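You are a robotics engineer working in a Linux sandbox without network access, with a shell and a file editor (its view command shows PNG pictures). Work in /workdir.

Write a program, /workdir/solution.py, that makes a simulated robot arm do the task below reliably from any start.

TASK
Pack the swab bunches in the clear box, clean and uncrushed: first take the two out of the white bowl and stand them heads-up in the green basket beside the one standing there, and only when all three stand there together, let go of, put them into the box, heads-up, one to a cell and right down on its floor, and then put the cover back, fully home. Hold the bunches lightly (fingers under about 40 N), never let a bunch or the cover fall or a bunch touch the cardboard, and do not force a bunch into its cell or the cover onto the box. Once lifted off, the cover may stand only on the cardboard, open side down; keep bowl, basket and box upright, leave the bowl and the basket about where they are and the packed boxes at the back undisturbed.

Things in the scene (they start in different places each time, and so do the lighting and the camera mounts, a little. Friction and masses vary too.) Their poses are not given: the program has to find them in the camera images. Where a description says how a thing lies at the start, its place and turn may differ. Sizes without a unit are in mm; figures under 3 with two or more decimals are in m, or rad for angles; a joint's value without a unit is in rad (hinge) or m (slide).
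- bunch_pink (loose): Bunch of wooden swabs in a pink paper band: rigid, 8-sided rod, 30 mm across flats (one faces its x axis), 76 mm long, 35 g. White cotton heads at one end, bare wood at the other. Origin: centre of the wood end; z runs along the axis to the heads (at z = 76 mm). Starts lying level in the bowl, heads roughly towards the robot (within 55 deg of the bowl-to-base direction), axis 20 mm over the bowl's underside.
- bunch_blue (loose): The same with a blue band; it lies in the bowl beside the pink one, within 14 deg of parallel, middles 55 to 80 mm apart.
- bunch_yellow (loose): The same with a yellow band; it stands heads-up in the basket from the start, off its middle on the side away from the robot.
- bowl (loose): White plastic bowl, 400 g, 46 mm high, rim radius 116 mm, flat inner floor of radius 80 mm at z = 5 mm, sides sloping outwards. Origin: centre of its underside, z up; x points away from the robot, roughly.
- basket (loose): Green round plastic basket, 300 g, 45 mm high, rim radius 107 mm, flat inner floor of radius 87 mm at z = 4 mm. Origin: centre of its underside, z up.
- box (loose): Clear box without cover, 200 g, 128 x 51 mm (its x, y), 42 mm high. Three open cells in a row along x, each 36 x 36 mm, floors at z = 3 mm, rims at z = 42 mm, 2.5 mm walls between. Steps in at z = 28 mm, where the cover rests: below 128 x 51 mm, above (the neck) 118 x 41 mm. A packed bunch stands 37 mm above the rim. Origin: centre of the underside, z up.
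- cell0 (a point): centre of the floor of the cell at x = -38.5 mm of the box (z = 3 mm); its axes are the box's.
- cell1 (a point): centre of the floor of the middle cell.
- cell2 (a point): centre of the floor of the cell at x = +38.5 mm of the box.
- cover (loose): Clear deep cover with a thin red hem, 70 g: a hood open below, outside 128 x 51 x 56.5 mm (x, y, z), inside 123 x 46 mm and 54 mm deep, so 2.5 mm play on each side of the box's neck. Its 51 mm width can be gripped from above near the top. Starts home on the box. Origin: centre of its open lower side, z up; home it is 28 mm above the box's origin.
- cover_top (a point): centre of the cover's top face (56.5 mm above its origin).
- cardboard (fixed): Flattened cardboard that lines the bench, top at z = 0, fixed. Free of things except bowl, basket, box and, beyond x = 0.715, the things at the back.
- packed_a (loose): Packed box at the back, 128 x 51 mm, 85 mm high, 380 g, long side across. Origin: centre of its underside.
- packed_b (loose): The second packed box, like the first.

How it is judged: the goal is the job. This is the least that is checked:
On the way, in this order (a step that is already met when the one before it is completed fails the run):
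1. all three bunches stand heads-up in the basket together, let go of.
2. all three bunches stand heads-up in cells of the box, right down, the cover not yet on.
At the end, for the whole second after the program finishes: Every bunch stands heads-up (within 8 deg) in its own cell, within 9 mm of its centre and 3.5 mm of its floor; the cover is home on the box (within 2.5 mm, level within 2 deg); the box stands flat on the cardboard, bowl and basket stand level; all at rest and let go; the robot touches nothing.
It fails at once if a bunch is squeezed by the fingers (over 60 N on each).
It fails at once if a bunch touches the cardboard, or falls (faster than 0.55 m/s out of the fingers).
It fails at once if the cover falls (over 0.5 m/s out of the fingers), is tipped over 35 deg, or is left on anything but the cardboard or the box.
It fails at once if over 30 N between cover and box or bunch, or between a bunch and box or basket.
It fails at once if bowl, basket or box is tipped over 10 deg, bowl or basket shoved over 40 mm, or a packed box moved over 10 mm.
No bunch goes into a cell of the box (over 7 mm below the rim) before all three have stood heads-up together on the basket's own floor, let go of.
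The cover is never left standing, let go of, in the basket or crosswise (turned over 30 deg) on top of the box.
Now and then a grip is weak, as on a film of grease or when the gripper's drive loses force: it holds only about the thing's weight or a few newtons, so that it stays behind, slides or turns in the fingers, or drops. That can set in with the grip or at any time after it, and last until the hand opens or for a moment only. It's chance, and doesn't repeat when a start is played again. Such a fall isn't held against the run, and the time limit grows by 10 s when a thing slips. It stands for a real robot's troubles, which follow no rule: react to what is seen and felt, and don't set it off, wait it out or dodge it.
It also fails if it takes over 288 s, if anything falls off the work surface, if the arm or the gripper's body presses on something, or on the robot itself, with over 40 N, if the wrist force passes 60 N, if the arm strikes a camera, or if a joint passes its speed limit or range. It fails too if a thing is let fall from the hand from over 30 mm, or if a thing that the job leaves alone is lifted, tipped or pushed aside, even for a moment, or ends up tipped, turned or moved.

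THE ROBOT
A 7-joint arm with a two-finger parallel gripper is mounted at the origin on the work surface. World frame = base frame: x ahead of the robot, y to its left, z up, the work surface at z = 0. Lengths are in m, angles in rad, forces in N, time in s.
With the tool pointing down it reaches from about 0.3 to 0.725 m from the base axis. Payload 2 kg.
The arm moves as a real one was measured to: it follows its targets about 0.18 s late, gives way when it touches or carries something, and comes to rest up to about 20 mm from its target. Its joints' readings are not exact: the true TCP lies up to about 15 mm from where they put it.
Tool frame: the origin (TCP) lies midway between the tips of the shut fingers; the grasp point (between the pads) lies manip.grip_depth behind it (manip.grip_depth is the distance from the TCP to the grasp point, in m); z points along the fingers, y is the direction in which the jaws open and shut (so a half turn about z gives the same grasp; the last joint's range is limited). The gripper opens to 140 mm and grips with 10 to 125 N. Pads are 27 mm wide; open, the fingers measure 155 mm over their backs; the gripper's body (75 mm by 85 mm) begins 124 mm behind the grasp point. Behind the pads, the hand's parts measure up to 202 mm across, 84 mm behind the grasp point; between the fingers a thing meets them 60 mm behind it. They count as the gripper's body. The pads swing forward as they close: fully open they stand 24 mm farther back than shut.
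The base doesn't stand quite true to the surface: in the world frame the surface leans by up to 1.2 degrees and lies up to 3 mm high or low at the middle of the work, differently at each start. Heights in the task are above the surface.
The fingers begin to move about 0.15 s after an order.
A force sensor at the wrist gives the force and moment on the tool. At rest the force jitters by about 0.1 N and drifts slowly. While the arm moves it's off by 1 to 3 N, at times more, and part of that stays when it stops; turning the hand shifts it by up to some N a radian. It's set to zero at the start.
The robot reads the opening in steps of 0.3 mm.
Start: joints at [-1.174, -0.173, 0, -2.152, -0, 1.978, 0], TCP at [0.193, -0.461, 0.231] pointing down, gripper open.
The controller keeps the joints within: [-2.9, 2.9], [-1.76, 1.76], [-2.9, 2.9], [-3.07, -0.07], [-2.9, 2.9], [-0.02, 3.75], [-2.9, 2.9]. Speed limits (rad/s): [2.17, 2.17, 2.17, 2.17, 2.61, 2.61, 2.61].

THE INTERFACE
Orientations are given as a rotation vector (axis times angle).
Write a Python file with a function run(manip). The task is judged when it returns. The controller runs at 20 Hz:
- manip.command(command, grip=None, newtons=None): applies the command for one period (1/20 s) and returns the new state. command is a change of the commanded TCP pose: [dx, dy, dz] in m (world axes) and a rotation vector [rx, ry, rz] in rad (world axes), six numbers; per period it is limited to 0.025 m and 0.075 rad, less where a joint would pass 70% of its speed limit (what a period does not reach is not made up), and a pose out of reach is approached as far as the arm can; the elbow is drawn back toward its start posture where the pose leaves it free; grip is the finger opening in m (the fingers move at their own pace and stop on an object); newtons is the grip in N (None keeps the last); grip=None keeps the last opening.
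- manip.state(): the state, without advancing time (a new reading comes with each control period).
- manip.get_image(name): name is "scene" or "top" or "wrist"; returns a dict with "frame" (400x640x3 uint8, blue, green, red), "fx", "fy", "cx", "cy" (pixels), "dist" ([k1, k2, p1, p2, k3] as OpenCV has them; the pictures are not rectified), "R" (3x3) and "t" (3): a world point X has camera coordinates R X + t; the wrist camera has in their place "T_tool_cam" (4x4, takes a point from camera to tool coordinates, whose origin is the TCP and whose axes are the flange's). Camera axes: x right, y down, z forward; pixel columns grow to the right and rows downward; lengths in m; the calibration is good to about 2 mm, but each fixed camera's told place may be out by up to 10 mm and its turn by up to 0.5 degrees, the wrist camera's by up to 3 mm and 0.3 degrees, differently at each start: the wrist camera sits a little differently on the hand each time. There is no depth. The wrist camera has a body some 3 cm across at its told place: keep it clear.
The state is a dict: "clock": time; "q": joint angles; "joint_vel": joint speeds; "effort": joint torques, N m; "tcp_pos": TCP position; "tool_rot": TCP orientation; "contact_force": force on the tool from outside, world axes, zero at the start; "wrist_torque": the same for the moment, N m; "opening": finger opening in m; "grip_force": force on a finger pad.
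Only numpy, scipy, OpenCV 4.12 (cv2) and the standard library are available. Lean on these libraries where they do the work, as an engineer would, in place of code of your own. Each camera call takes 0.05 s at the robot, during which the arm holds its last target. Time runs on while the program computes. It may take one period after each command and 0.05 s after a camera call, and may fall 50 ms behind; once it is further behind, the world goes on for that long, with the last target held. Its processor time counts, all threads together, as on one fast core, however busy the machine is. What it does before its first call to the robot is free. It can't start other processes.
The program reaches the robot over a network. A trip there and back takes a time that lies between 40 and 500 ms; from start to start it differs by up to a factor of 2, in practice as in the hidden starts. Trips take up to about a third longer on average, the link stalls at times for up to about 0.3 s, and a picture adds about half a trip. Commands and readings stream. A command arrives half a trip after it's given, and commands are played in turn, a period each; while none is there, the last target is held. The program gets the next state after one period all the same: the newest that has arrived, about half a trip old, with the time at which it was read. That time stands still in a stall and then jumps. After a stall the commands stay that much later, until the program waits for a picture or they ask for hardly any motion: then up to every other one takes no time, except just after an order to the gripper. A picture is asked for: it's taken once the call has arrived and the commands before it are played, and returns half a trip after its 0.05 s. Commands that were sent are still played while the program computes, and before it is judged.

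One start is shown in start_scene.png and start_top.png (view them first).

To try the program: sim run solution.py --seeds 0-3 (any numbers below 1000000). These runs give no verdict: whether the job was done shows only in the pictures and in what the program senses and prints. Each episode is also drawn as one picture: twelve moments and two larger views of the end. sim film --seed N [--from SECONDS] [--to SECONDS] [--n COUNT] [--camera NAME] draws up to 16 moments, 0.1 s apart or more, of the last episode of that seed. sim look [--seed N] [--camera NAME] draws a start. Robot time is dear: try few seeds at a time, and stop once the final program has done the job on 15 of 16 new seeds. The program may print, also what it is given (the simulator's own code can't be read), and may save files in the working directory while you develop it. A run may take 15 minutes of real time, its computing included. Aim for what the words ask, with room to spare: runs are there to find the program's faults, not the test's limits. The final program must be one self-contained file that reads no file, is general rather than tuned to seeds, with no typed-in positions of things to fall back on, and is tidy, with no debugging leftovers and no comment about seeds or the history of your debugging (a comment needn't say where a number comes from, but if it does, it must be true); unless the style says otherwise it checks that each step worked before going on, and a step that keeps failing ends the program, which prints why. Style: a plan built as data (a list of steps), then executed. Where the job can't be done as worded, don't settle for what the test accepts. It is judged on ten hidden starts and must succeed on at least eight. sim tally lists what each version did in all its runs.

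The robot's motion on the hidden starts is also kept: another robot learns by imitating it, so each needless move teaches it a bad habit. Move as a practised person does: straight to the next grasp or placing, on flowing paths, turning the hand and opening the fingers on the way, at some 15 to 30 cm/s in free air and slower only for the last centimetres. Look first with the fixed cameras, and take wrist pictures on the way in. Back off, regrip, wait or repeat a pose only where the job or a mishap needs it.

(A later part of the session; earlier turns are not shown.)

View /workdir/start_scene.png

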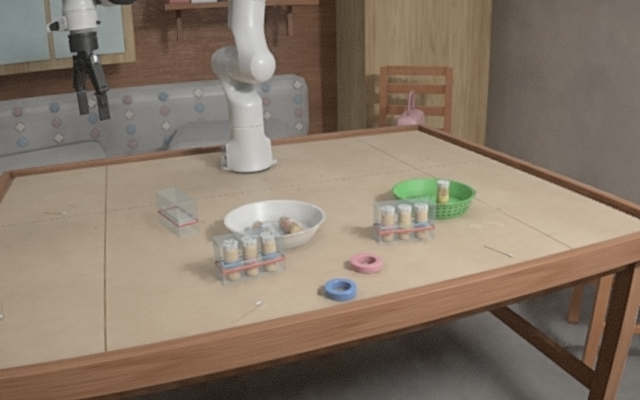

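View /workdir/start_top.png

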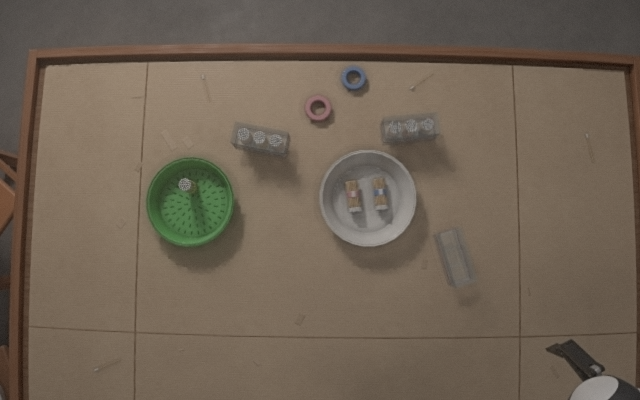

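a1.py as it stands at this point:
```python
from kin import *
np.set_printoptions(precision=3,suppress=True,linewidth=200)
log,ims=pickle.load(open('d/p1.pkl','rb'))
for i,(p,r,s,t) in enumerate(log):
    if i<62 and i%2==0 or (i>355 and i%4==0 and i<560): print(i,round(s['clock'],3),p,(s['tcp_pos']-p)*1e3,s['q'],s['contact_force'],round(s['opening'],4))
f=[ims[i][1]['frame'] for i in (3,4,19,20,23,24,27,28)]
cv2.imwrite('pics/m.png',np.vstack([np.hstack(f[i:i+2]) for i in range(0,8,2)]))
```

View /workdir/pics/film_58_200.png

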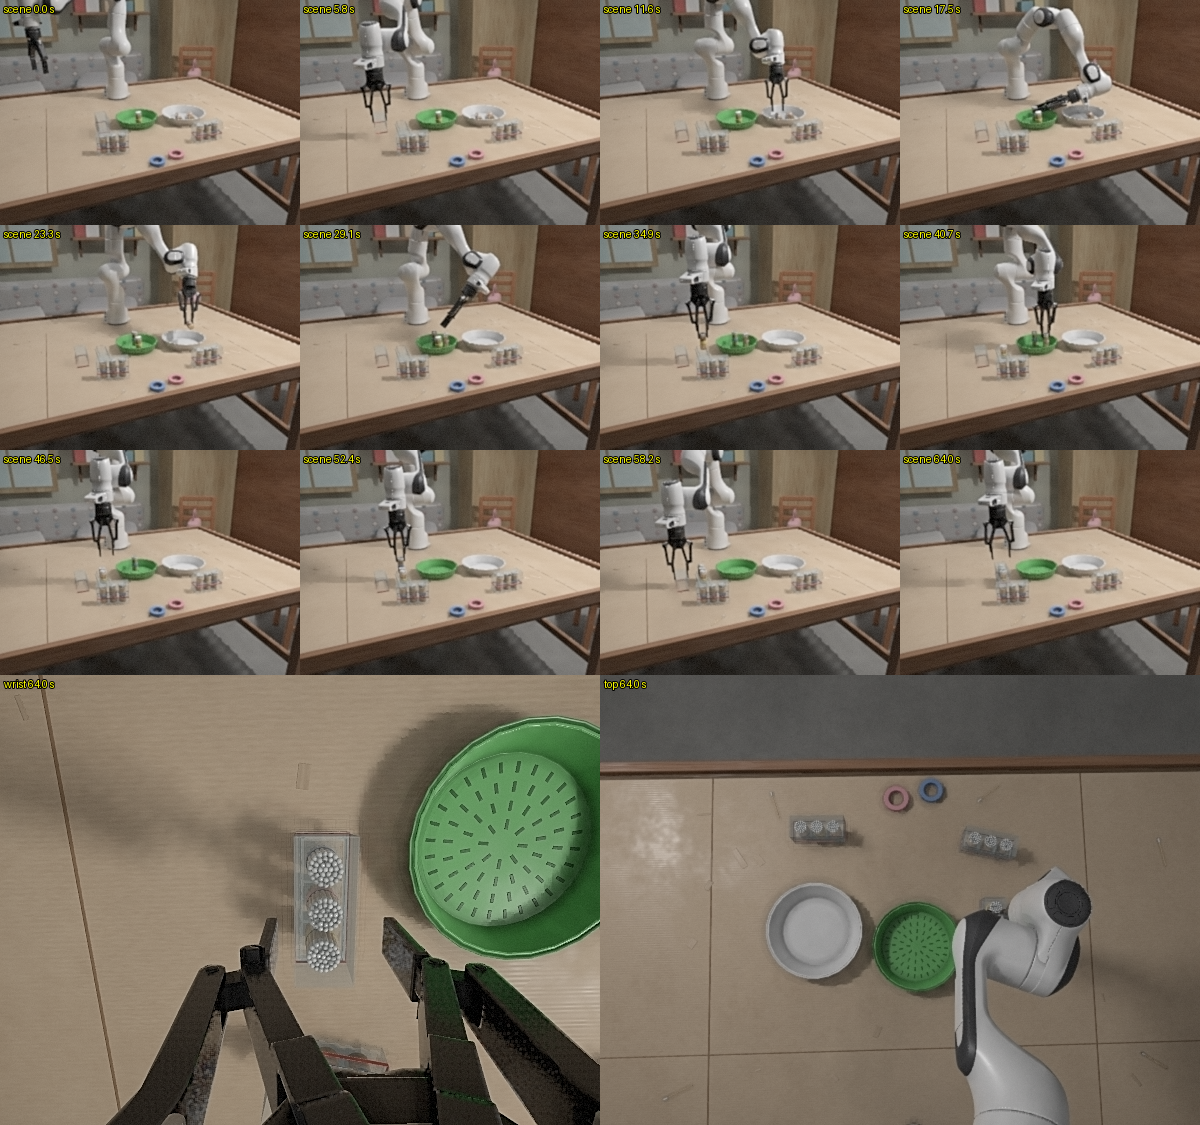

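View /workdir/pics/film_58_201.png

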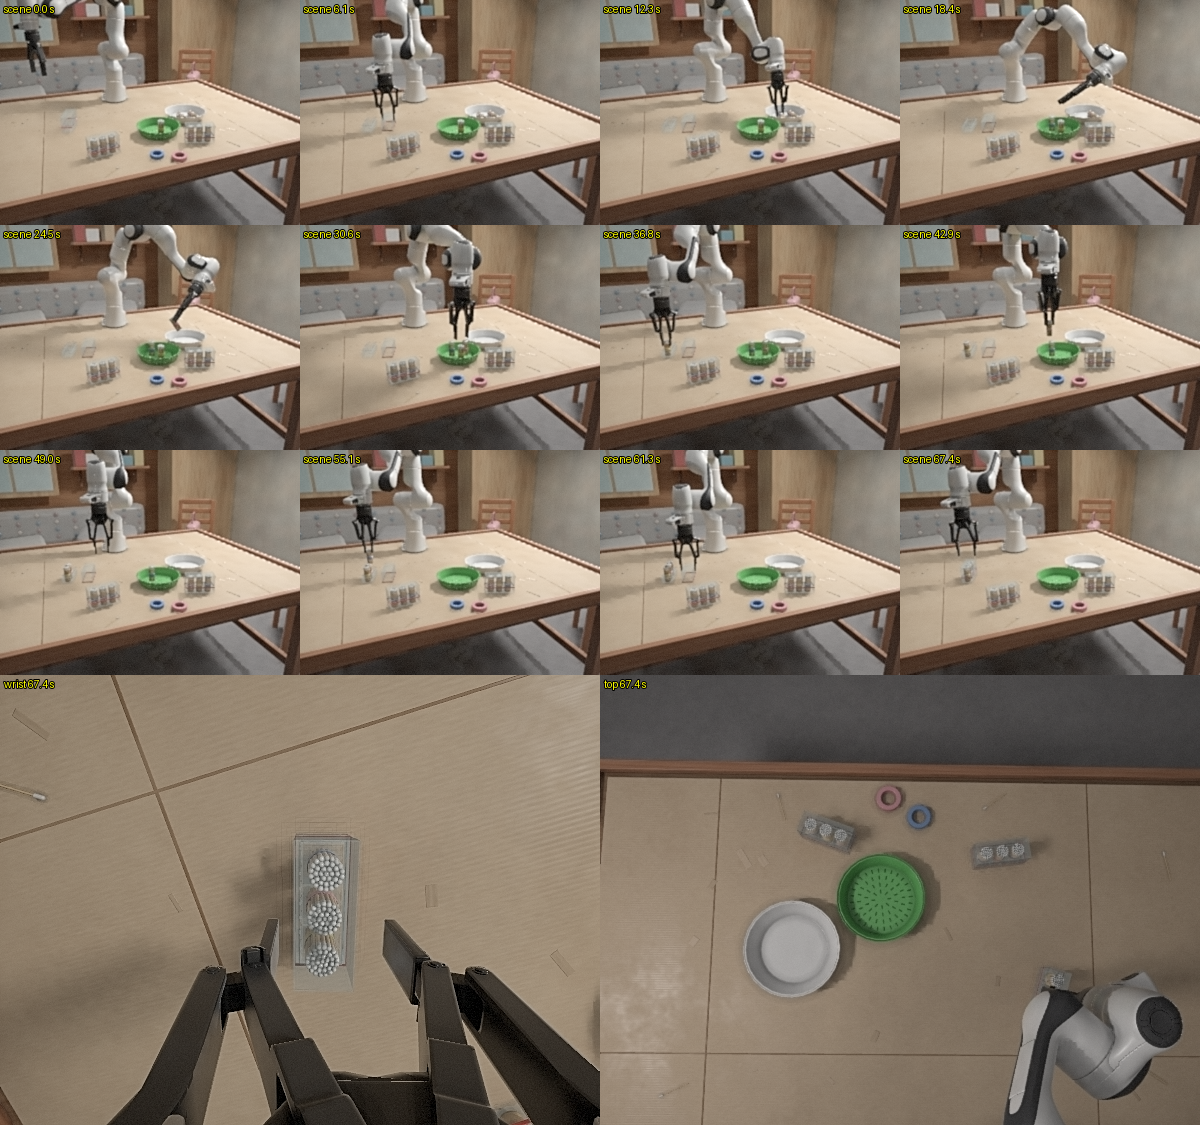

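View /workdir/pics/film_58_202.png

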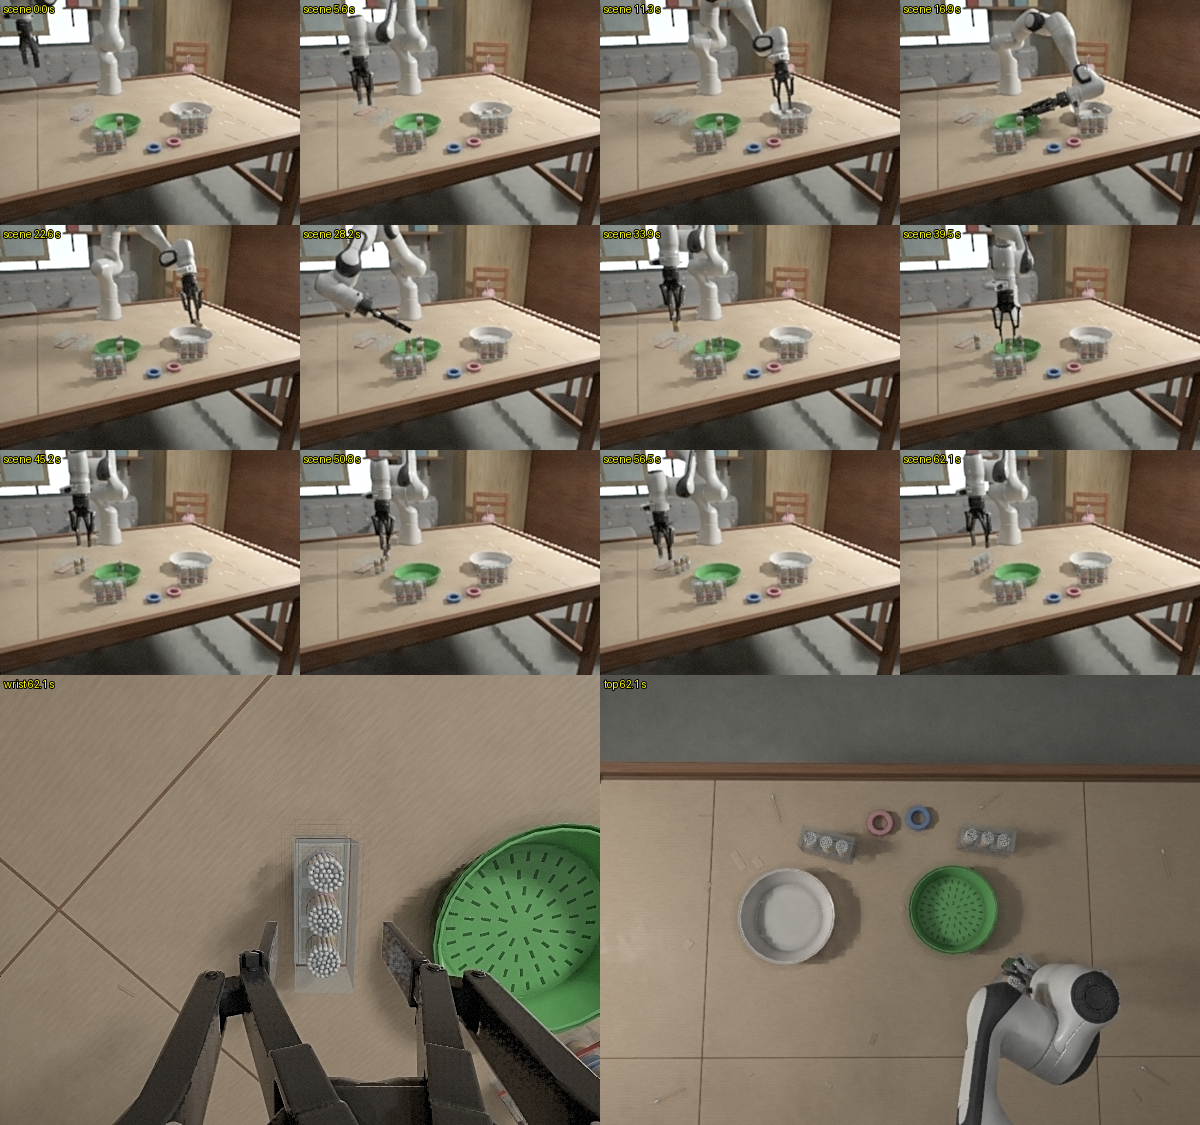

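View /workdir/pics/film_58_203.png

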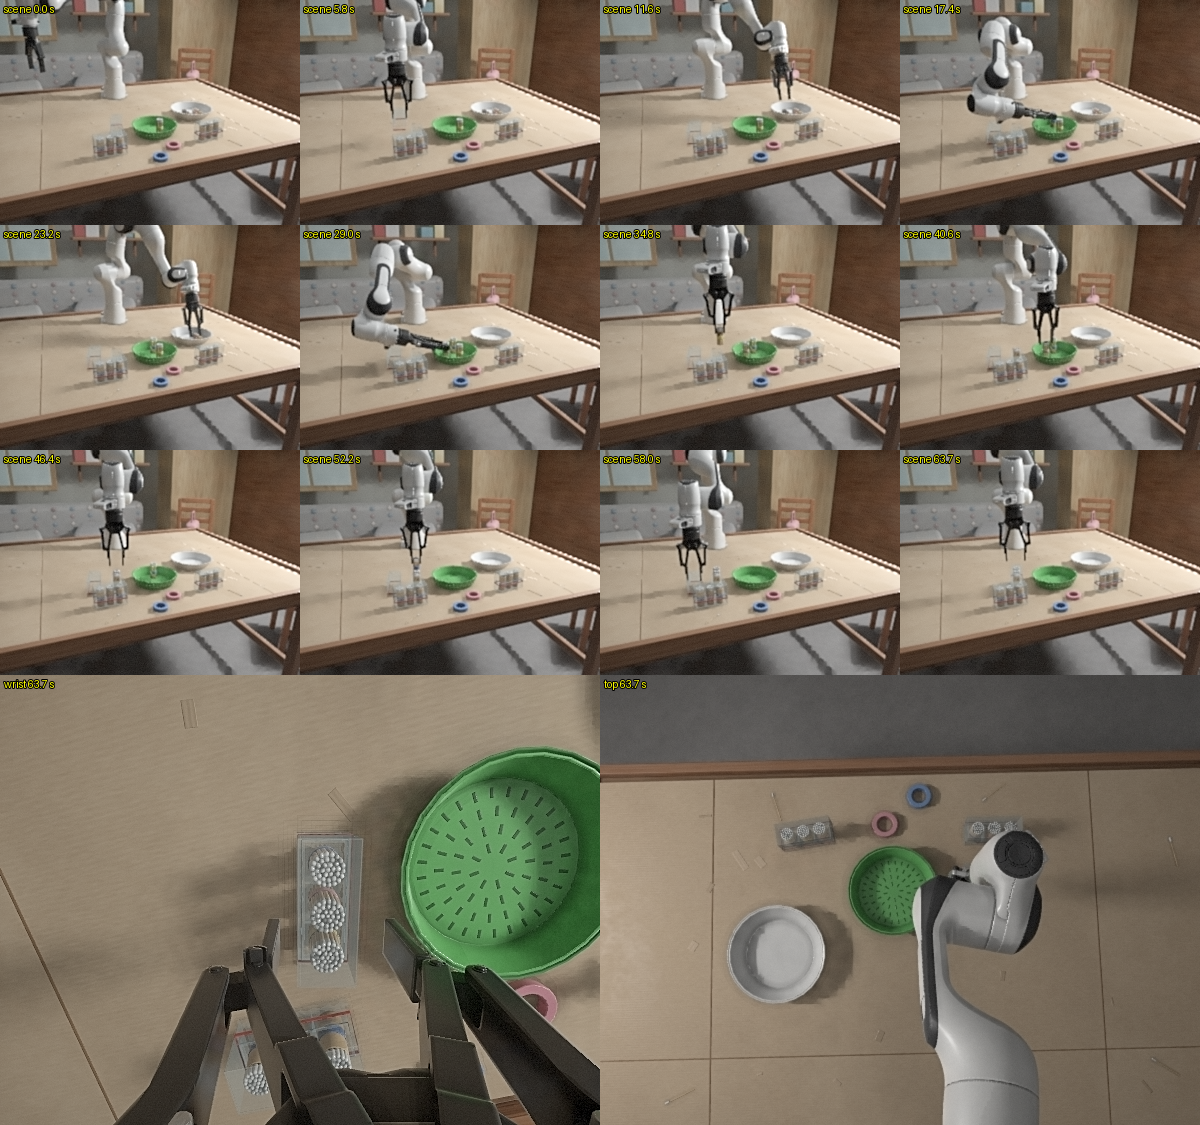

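```bash
cd /workdir && timeout 3000 sim run solution.py --seeds 204-207 | tee r2.txt; sim tally | tail -2
```

```text
seed 204: ran (70.28 s, 0.39 s of it while the program computed)
  peaks (forces smoothed over 0.04 s; joint_speed as a share of its limit): {'wrist_N': 8.27, 'joint_speed': 0.44}
  printed:
       0.0 s  lift the cover
       4.6 s  stand the cover on the cardboard
       7.5 s  pick up bunch 2
      12.3 s  stand bunch 2 in the basket
      17.4 s  pick up bunch 3
      22.7 s  stand bunch 3 in the basket
      27.8 s  take a bunch for cell 2
      32.4 s  put a bunch in cell 2
      37.8 s  take a bunch for cell 1
      41.9 s  put a bunch in cell 1
      47.5 s  take a bunch for cell 0
      51.5 s  put a bunch in cell 0
      56.9 s  check the cells
      58.1 s  pick up the cover
      60.8 s  put the cover on the box
              the cover has stayed behind
      61.6 s  pick up the cover
      64.1 s  put the cover on the box
      67.9 s  check the cover
    Done: the three bunches are packed and the cover is home.
seed 205: ran (66.02 s, 0.31 s of it while the program computed)
  peaks (forces smoothed over 0.04 s; joint_speed as a share of its limit): {'wrist_N': 11.56, 'joint_speed': 0.46}
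  printed:
       0.0 s  lift the cover
       4.3 s  stand the cover on the cardboard
       7.4 s  pick up bunch 2
      12.8 s  stand bunch 2 in the basket
      17.6 s  pick up bunch 3
      22.5 s  stand bunch 3 in the basket
      27.5 s  take a bunch for cell 2
      32.0 s  put a bunch in cell 2
      37.1 s  take a bunch for cell 1
      40.9 s  put a bunch in cell 1
      46.2 s  take a bunch for cell 0
      49.9 s  put a bunch in cell 0
      55.3 s  check the cells
      56.5 s  pick up the cover
      59.4 s  put the cover on the box
      63.5 s  check the cover
    Done: the three bunches are packed and the cover is home.
seed 206: ran (65.23 s, 0.31 s of it while the program computed)
  peaks (forces smoothed over 0.04 s; joint_speed as a share of its limit): {'wrist_N': 8.8, 'joint_speed': 0.42}
  printed:
       0.0 s  lift the cover
       4.2 s  stand the cover on the cardboard
       7.0 s  pick up bunch 2
      12.2 s  stand bunch 2 in the basket
      17.0 s  pick up bunch 3
      22.0 s  stand bunch 3 in the basket
      27.0 s  take a bunch for cell 2
      31.6 s  put a bunch in cell 2
      36.9 s  take a bunch for cell 1
      40.9 s  put a bunch in cell 1
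      46.3 s  take a bunch for cell 0
      50.1 s  put a bunch in cell 0
      55.2 s  check the cells
      56.4 s  pick up the cover
      59.0 s  put the cover on the box
      62.9 s  check the cover
    Done: the three bunches are packed and the cover is home.
seed 207: ran (60.28 s, 0.36 s of it while the program computed)
  peaks (forces smoothed over 0.04 s; joint_speed as a share of its limit): {'wrist_N': 11.04, 'joint_speed': 0.48}
  printed:
       0.0 s  lift the cover
       4.1 s  stand the cover on the cardboard
       6.8 s  pick up bunch 2
      11.0 s  stand bunch 2 in the basket
      15.9 s  pick up bunch 3
      20.7 s  stand bunch 3 in the basket
      25.4 s  take a bunch for cell 2
      30.0 s  put a bunch in cell 2
      34.8 s  take a bunch for cell 1
      38.1 s  put a bunch in cell 1
      42.9 s  take a bunch for cell 0
      46.1 s  put a bunch in cell 0
      50.8 s  check the cells
      51.8 s  pick up the cover
      54.3 s  put the cover on the box
      58.0 s  check the cover
    Done: the three bunches are packed and the cover is home.
seed 204 drawn, picture: /workdir/pics/film_62_204.png
seed 205 drawn, picture: /workdir/pics/film_62_205.png
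seed 206 drawn, picture: /workdir/pics/film_62_206.png
seed 207 drawn, picture: /workdir/pics/film_62_207.png
4 run
version 16, wrapped.py: 2 runs, on seeds 6,10; peak wrist force 13 N, highest fall 86 mm, largest shift of a thing to be left alone 1 mm
version 17, solution.py as it stands: 8 runs, on seeds 200-207; peak wrist force 14 N, highest fall 0 mm, largest shift of a thing to be left alone 0 mm
```

```bash
cd /workdir && cat > ends.py <<'E'
import sys,glob,cv2,numpy as np
rows=[]
for s in sys.argv[1:]:
    im=cv2.imread(sorted(glob.glob(f'pics/film_*_{s}.png'))[-1])
    a=cv2.resize(im[780:1020,230:430],None,fx=1.875,fy=1.875,interpolation=cv2.INTER_CUBIC)
    b=im[675:1125,650:1150]
    t=np.hstack([a,b]);cv2.putText(t,s,(5,25),0,.8,(0,255,255),2);rows.append(t)
while len(rows)%2:rows.append(rows[0]*0)
cv2.imwrite('pics/m.png',np.vstack([np.hstack(rows[i:i+2]) for i in range(0,len(rows),2)]))
E
python3 ends.py 204 205 206 207
```

View /workdir/pics/m.png

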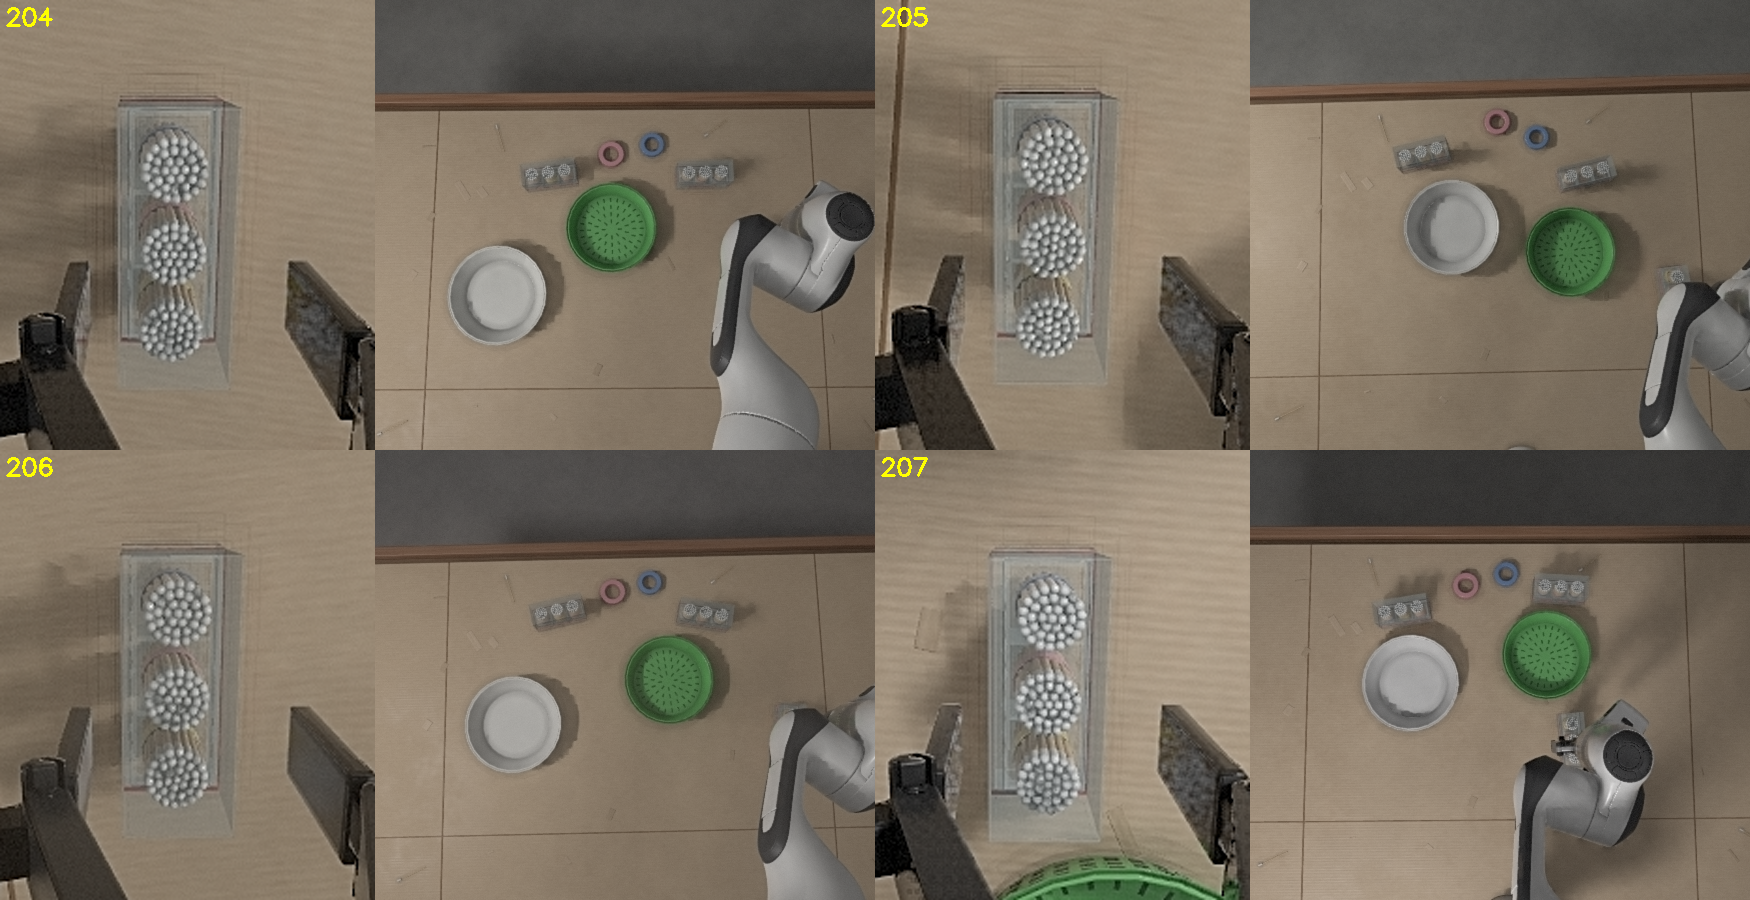

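```bash
cd /workdir && timeout 3000 sim run solution.py --seeds 208-211 | tee r3.txt; sim tally | tail -1; python3 ends.py 208 209 210 211
```

View /workdir/pics/m.png

```text
seed 208: ran (61.47 s, 0.28 s of it while the program computed)
  peaks (forces smoothed over 0.04 s; joint_speed as a share of its limit): {'wrist_N': 7.46, 'joint_speed': 0.48}
  printed:
       0.0 s  lift the cover
       4.0 s  stand the cover on the cardboard
       6.8 s  pick up bunch 2
      12.1 s  stand bunch 2 in the basket
      16.6 s  pick up bunch 3
      21.5 s  stand bunch 3 in the basket
      26.1 s  take a bunch for cell 2
      30.6 s  put a bunch in cell 2
      35.4 s  take a bunch for cell 1
      38.9 s  put a bunch in cell 1
      43.8 s  take a bunch for cell 0
      47.1 s  put a bunch in cell 0
      51.9 s  check the cells
      53.0 s  pick up the cover
      55.5 s  put the cover on the box
      59.2 s  check the cover
    Done: the three bunches are packed and the cover is home.
seed 209: ran (73.35 s, 0.49 s of it while the program computed)
  peaks (forces smoothed over 0.04 s; joint_speed as a share of its limit): {'wrist_N': 8.33, 'joint_speed': 0.52}
  printed:
       0.0 s  lift the cover
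       4.5 s  stand the cover on the cardboard
       7.3 s  pick up bunch 2
      12.0 s  stand bunch 2 in the basket
      17.3 s  pick up bunch 3
      22.4 s  stand bunch 3 in the basket
      27.7 s  take a bunch for cell 2
      32.4 s  put a bunch in cell 2
      38.5 s  take a bunch for cell 1
      43.4 s  put a bunch in cell 1
              the bunch has stayed behind
      44.2 s  take a bunch for cell 1
      46.4 s  put a bunch in cell 1
      52.6 s  take a bunch for cell 0
      57.4 s  put a bunch in cell 0
      63.8 s  check the cells
      64.9 s  pick up the cover
      67.4 s  put the cover on the box
      71.1 s  check the cover
    Done: the three bunches are packed and the cover is home.
seed 210: ran (68.1 s, 1.15 s of it while the program computed)
  peaks (forces smoothed over 0.04 s; joint_speed as a share of its limit): {'wrist_N': 8.32, 'joint_speed': 0.45}
  printed:
       0.0 s  lift the cover
       4.3 s  stand the cover on the cardboard
       7.2 s  pick up bunch 2
      11.1 s  stand bunch 2 in the basket
      16.4 s  pick up bunch 3
      21.1 s  stand bunch 3 in the basket
      26.4 s  take a bunch for cell 2
      30.9 s  put a bunch in cell 2
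      37.0 s  take a bunch for cell 1
      41.6 s  put a bunch in cell 1
      47.5 s  take a bunch for cell 0
      52.2 s  put a bunch in cell 0
      58.2 s  check the cells
      59.4 s  pick up the cover
      62.0 s  put the cover on the box
      65.8 s  check the cover
    Done: the three bunches are packed and the cover is home.
seed 211: ran (65.31 s, 0.8 s of it while the program computed)
  peaks (forces smoothed over 0.04 s; joint_speed as a share of its limit): {'wrist_N': 7.61, 'joint_speed': 0.49}
  printed:
       0.0 s  lift the cover
       4.8 s  stand the cover on the cardboard
       7.8 s  pick up bunch 2
      13.3 s  stand bunch 2 in the basket
      17.9 s  pick up bunch 3
      22.7 s  stand bunch 3 in the basket
      28.3 s  take a bunch for cell 2
      32.8 s  put a bunch in cell 2
      38.0 s  take a bunch for cell 1
      41.6 s  put a bunch in cell 1
      46.4 s  take a bunch for cell 0
      50.2 s  put a bunch in cell 0
      55.1 s  check the cells
      56.2 s  pick up the cover
      58.9 s  put the cover on the box
      63.0 s  check the cover
    Done: the three bunches are packed and the cover is home.
seed 208 drawn, picture: /workdir/pics/film_66_208.png
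seed 209 drawn, picture: /workdir/pics/film_66_209.png
seed 210 drawn, picture: /workdir/pics/film_66_210.png
seed 211 drawn, picture: /workdir/pics/film_66_211.png
4 run
version 17, solution.py as it stands: 12 runs, on seeds 200-211; peak wrist force 14 N, highest fall 0 mm, largest shift of a thing to be left alone 0 mm
```

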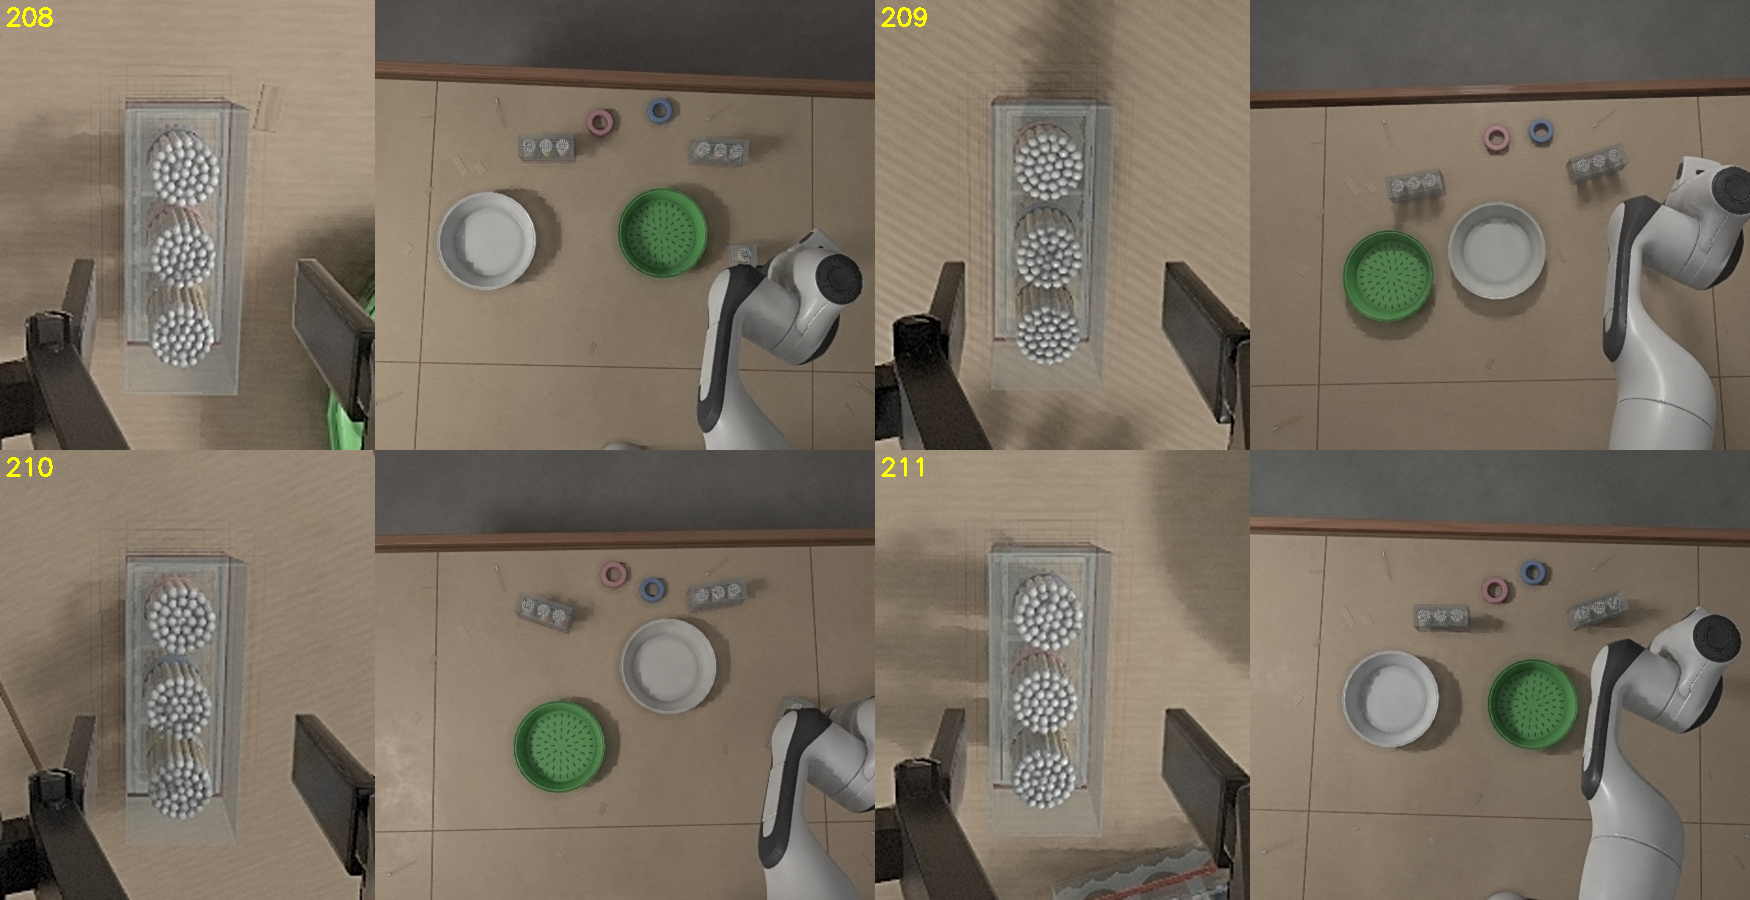

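```bash
cd /workdir && timeout 3000 sim run solution.py --seeds 212-215 | tee r4.txt; sim tally | tail -1; python3 ends.py 212 213 214 215
```

View /workdir/pics/m.png

```text
seed 212: ran (67.37 s, 0.29 s of it while the program computed)
  peaks (forces smoothed over 0.04 s; joint_speed as a share of its limit): {'wrist_N': 8.0, 'joint_speed': 0.49}
  printed:
       0.0 s  lift the cover
       3.9 s  stand the cover on the cardboard
       6.6 s  pick up bunch 2
      11.1 s  stand bunch 2 in the basket
      15.6 s  pick up bunch 3
      20.1 s  stand bunch 3 in the basket
      25.3 s  take a bunch for cell 2
      29.9 s  put a bunch in cell 2
      36.0 s  take a bunch for cell 1
      41.0 s  put a bunch in cell 1
      47.3 s  take a bunch for cell 0
      51.9 s  put a bunch in cell 0
      57.7 s  check the cells
      58.7 s  pick up the cover
      61.2 s  put the cover on the box
      65.1 s  check the cover
    Done: the three bunches are packed and the cover is home.
seed 213: ran (71.63 s, 0.48 s of it while the program computed)
  peaks (forces smoothed over 0.04 s; joint_speed as a share of its limit): {'wrist_N': 10.44, 'joint_speed': 0.48}
  printed:
       0.0 s  lift the cover
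       4.3 s  stand the cover on the cardboard
              the cover has stayed behind
       5.1 s  lift the cover
       7.6 s  stand the cover on the cardboard
      10.4 s  pick up bunch 2
      14.9 s  stand bunch 2 in the basket
      19.9 s  pick up bunch 3
      24.8 s  stand bunch 3 in the basket
      29.2 s  take a bunch for cell 2
      33.8 s  put a bunch in cell 2
      40.0 s  take a bunch for cell 1
      44.8 s  put a bunch in cell 1
      51.0 s  take a bunch for cell 0
      55.8 s  put a bunch in cell 0
      62.1 s  check the cells
      63.2 s  pick up the cover
      65.7 s  put the cover on the box
      69.4 s  check the cover
    Done: the three bunches are packed and the cover is home.
seed 214: ran (68.32 s, 0.74 s of it while the program computed)
  peaks (forces smoothed over 0.04 s; joint_speed as a share of its limit): {'wrist_N': 7.21, 'joint_speed': 0.42}
  printed:
       0.0 s  lift the cover
       4.2 s  stand the cover on the cardboard
       7.0 s  pick up bunch 2
      11.7 s  stand bunch 2 in the basket
              the bunch has stayed behind
      12.4 s  pick up bunch 2
      15.6 s  stand bunch 2 in the basket
      20.8 s  pick up bunch 3
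      25.3 s  stand bunch 3 in the basket
      30.3 s  take a bunch for cell 2
      34.9 s  put a bunch in cell 2
      40.2 s  take a bunch for cell 1
      44.3 s  put a bunch in cell 1
      49.7 s  take a bunch for cell 0
      53.6 s  put a bunch in cell 0
      58.8 s  check the cells
      59.8 s  pick up the cover
      62.4 s  put the cover on the box
      66.1 s  check the cover
    Done: the three bunches are packed and the cover is home.
seed 215: ran (64.35 s, 0.24 s of it while the program computed)
  peaks (forces smoothed over 0.04 s; joint_speed as a share of its limit): {'wrist_N': 8.47, 'joint_speed': 0.47}
  printed:
       0.0 s  lift the cover
       4.4 s  stand the cover on the cardboard
       7.2 s  pick up bunch 2
      11.4 s  stand bunch 2 in the basket
      16.3 s  pick up bunch 3
      21.2 s  stand bunch 3 in the basket
      26.3 s  take a bunch for cell 2
      31.0 s  put a bunch in cell 2
      36.3 s  take a bunch for cell 1
      40.3 s  put a bunch in cell 1
      45.7 s  take a bunch for cell 0
      49.4 s  put a bunch in cell 0
      54.6 s  check the cells
      55.8 s  pick up the cover
      58.3 s  put the cover on the box
      62.1 s  check the cover
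    Done: the three bunches are packed and the cover is home.
seed 212 drawn, picture: /workdir/pics/film_70_212.png
seed 213 drawn, picture: /workdir/pics/film_70_213.png
seed 214 drawn, picture: /workdir/pics/film_70_214.png
seed 215 drawn, picture: /workdir/pics/film_70_215.png
4 run
version 17, solution.py as it stands: 16 runs, on seeds 200-215; peak wrist force 14 N, highest fall 0 mm, largest shift of a thing to be left alone 0 mm
```

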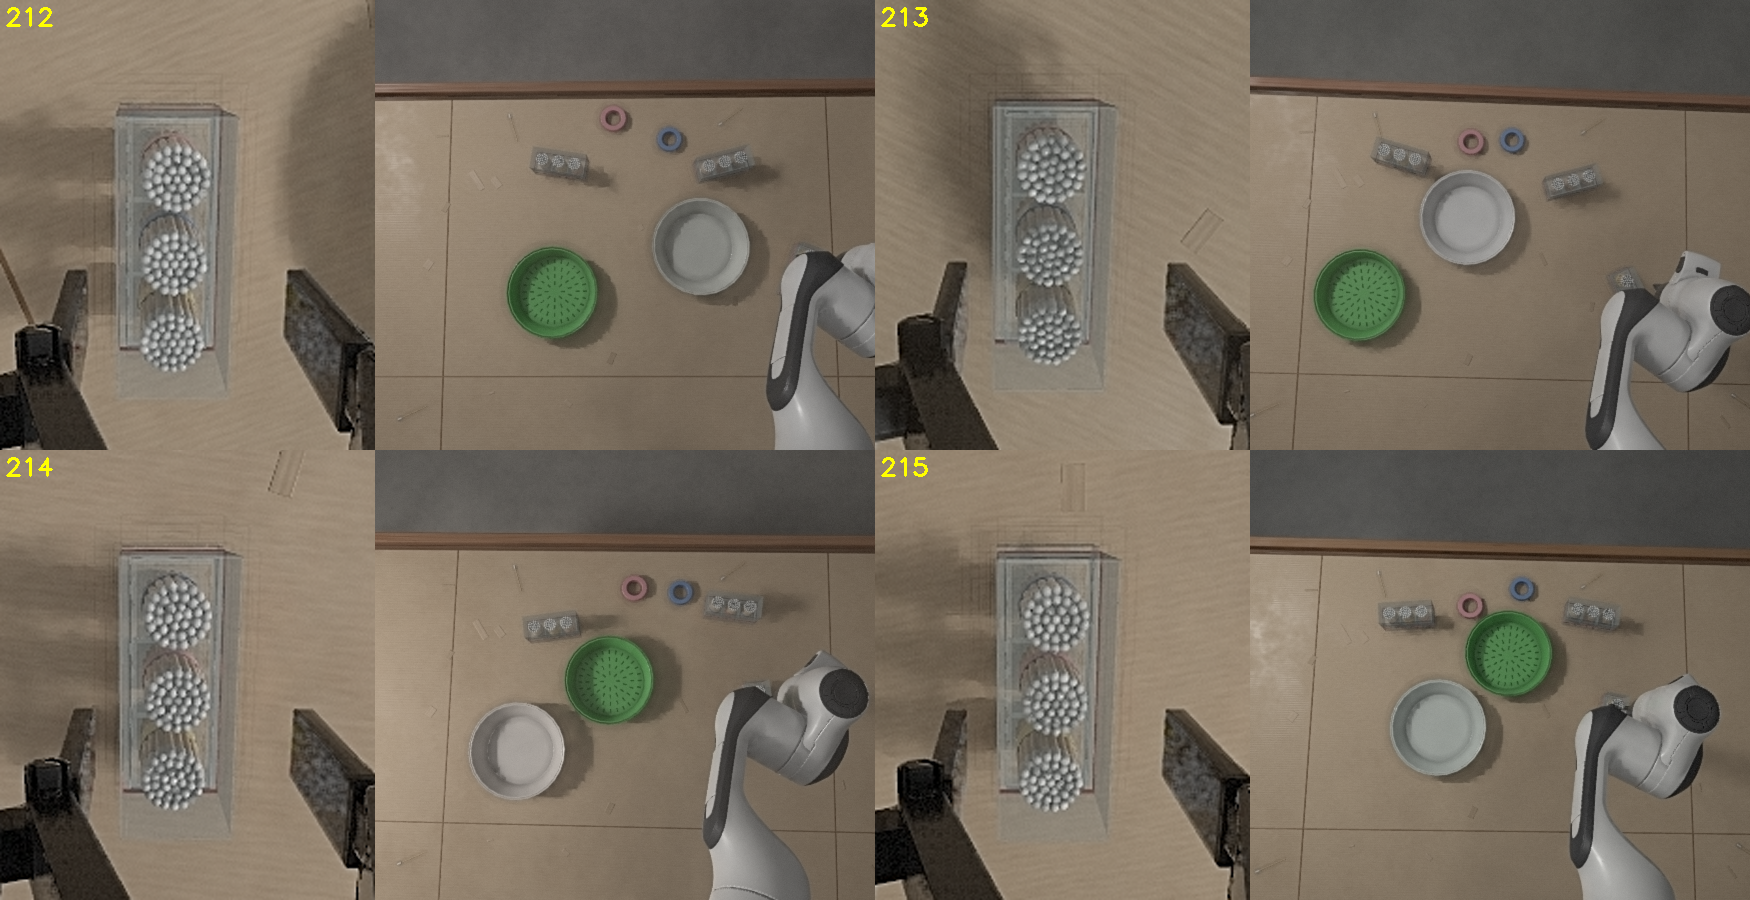

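```bash
cd /workdir && timeout 300 sim film --seed 214 --from 30 --to 34 --n 6 --camera wrist | tee f.txt; cp $(grep -o '/workdir/[^ ]*png' f.txt | tail -1) pics/m.png; grep -niE 'seed|debug|todo|open\(|pickle|imwrite' solution.py; cat src/[a-f]_*.py | cmp - solution.py && wc -l solution.py
```

View /workdir/pics/m.png

```text
picture: /workdir/pics/part_2_214.png
1531 solution.py
```

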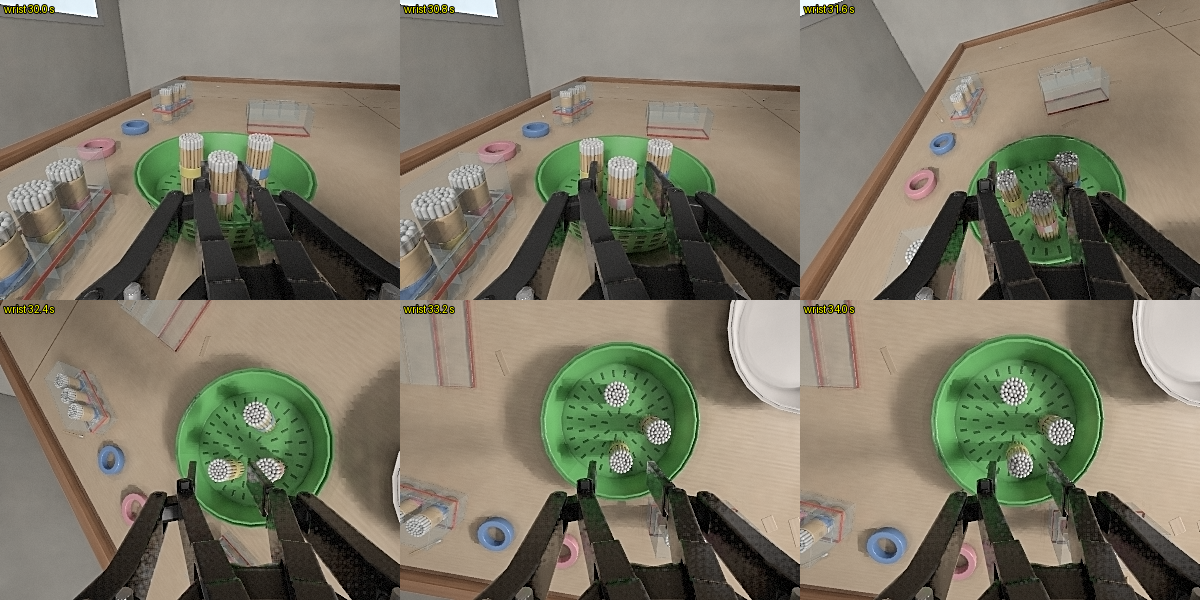

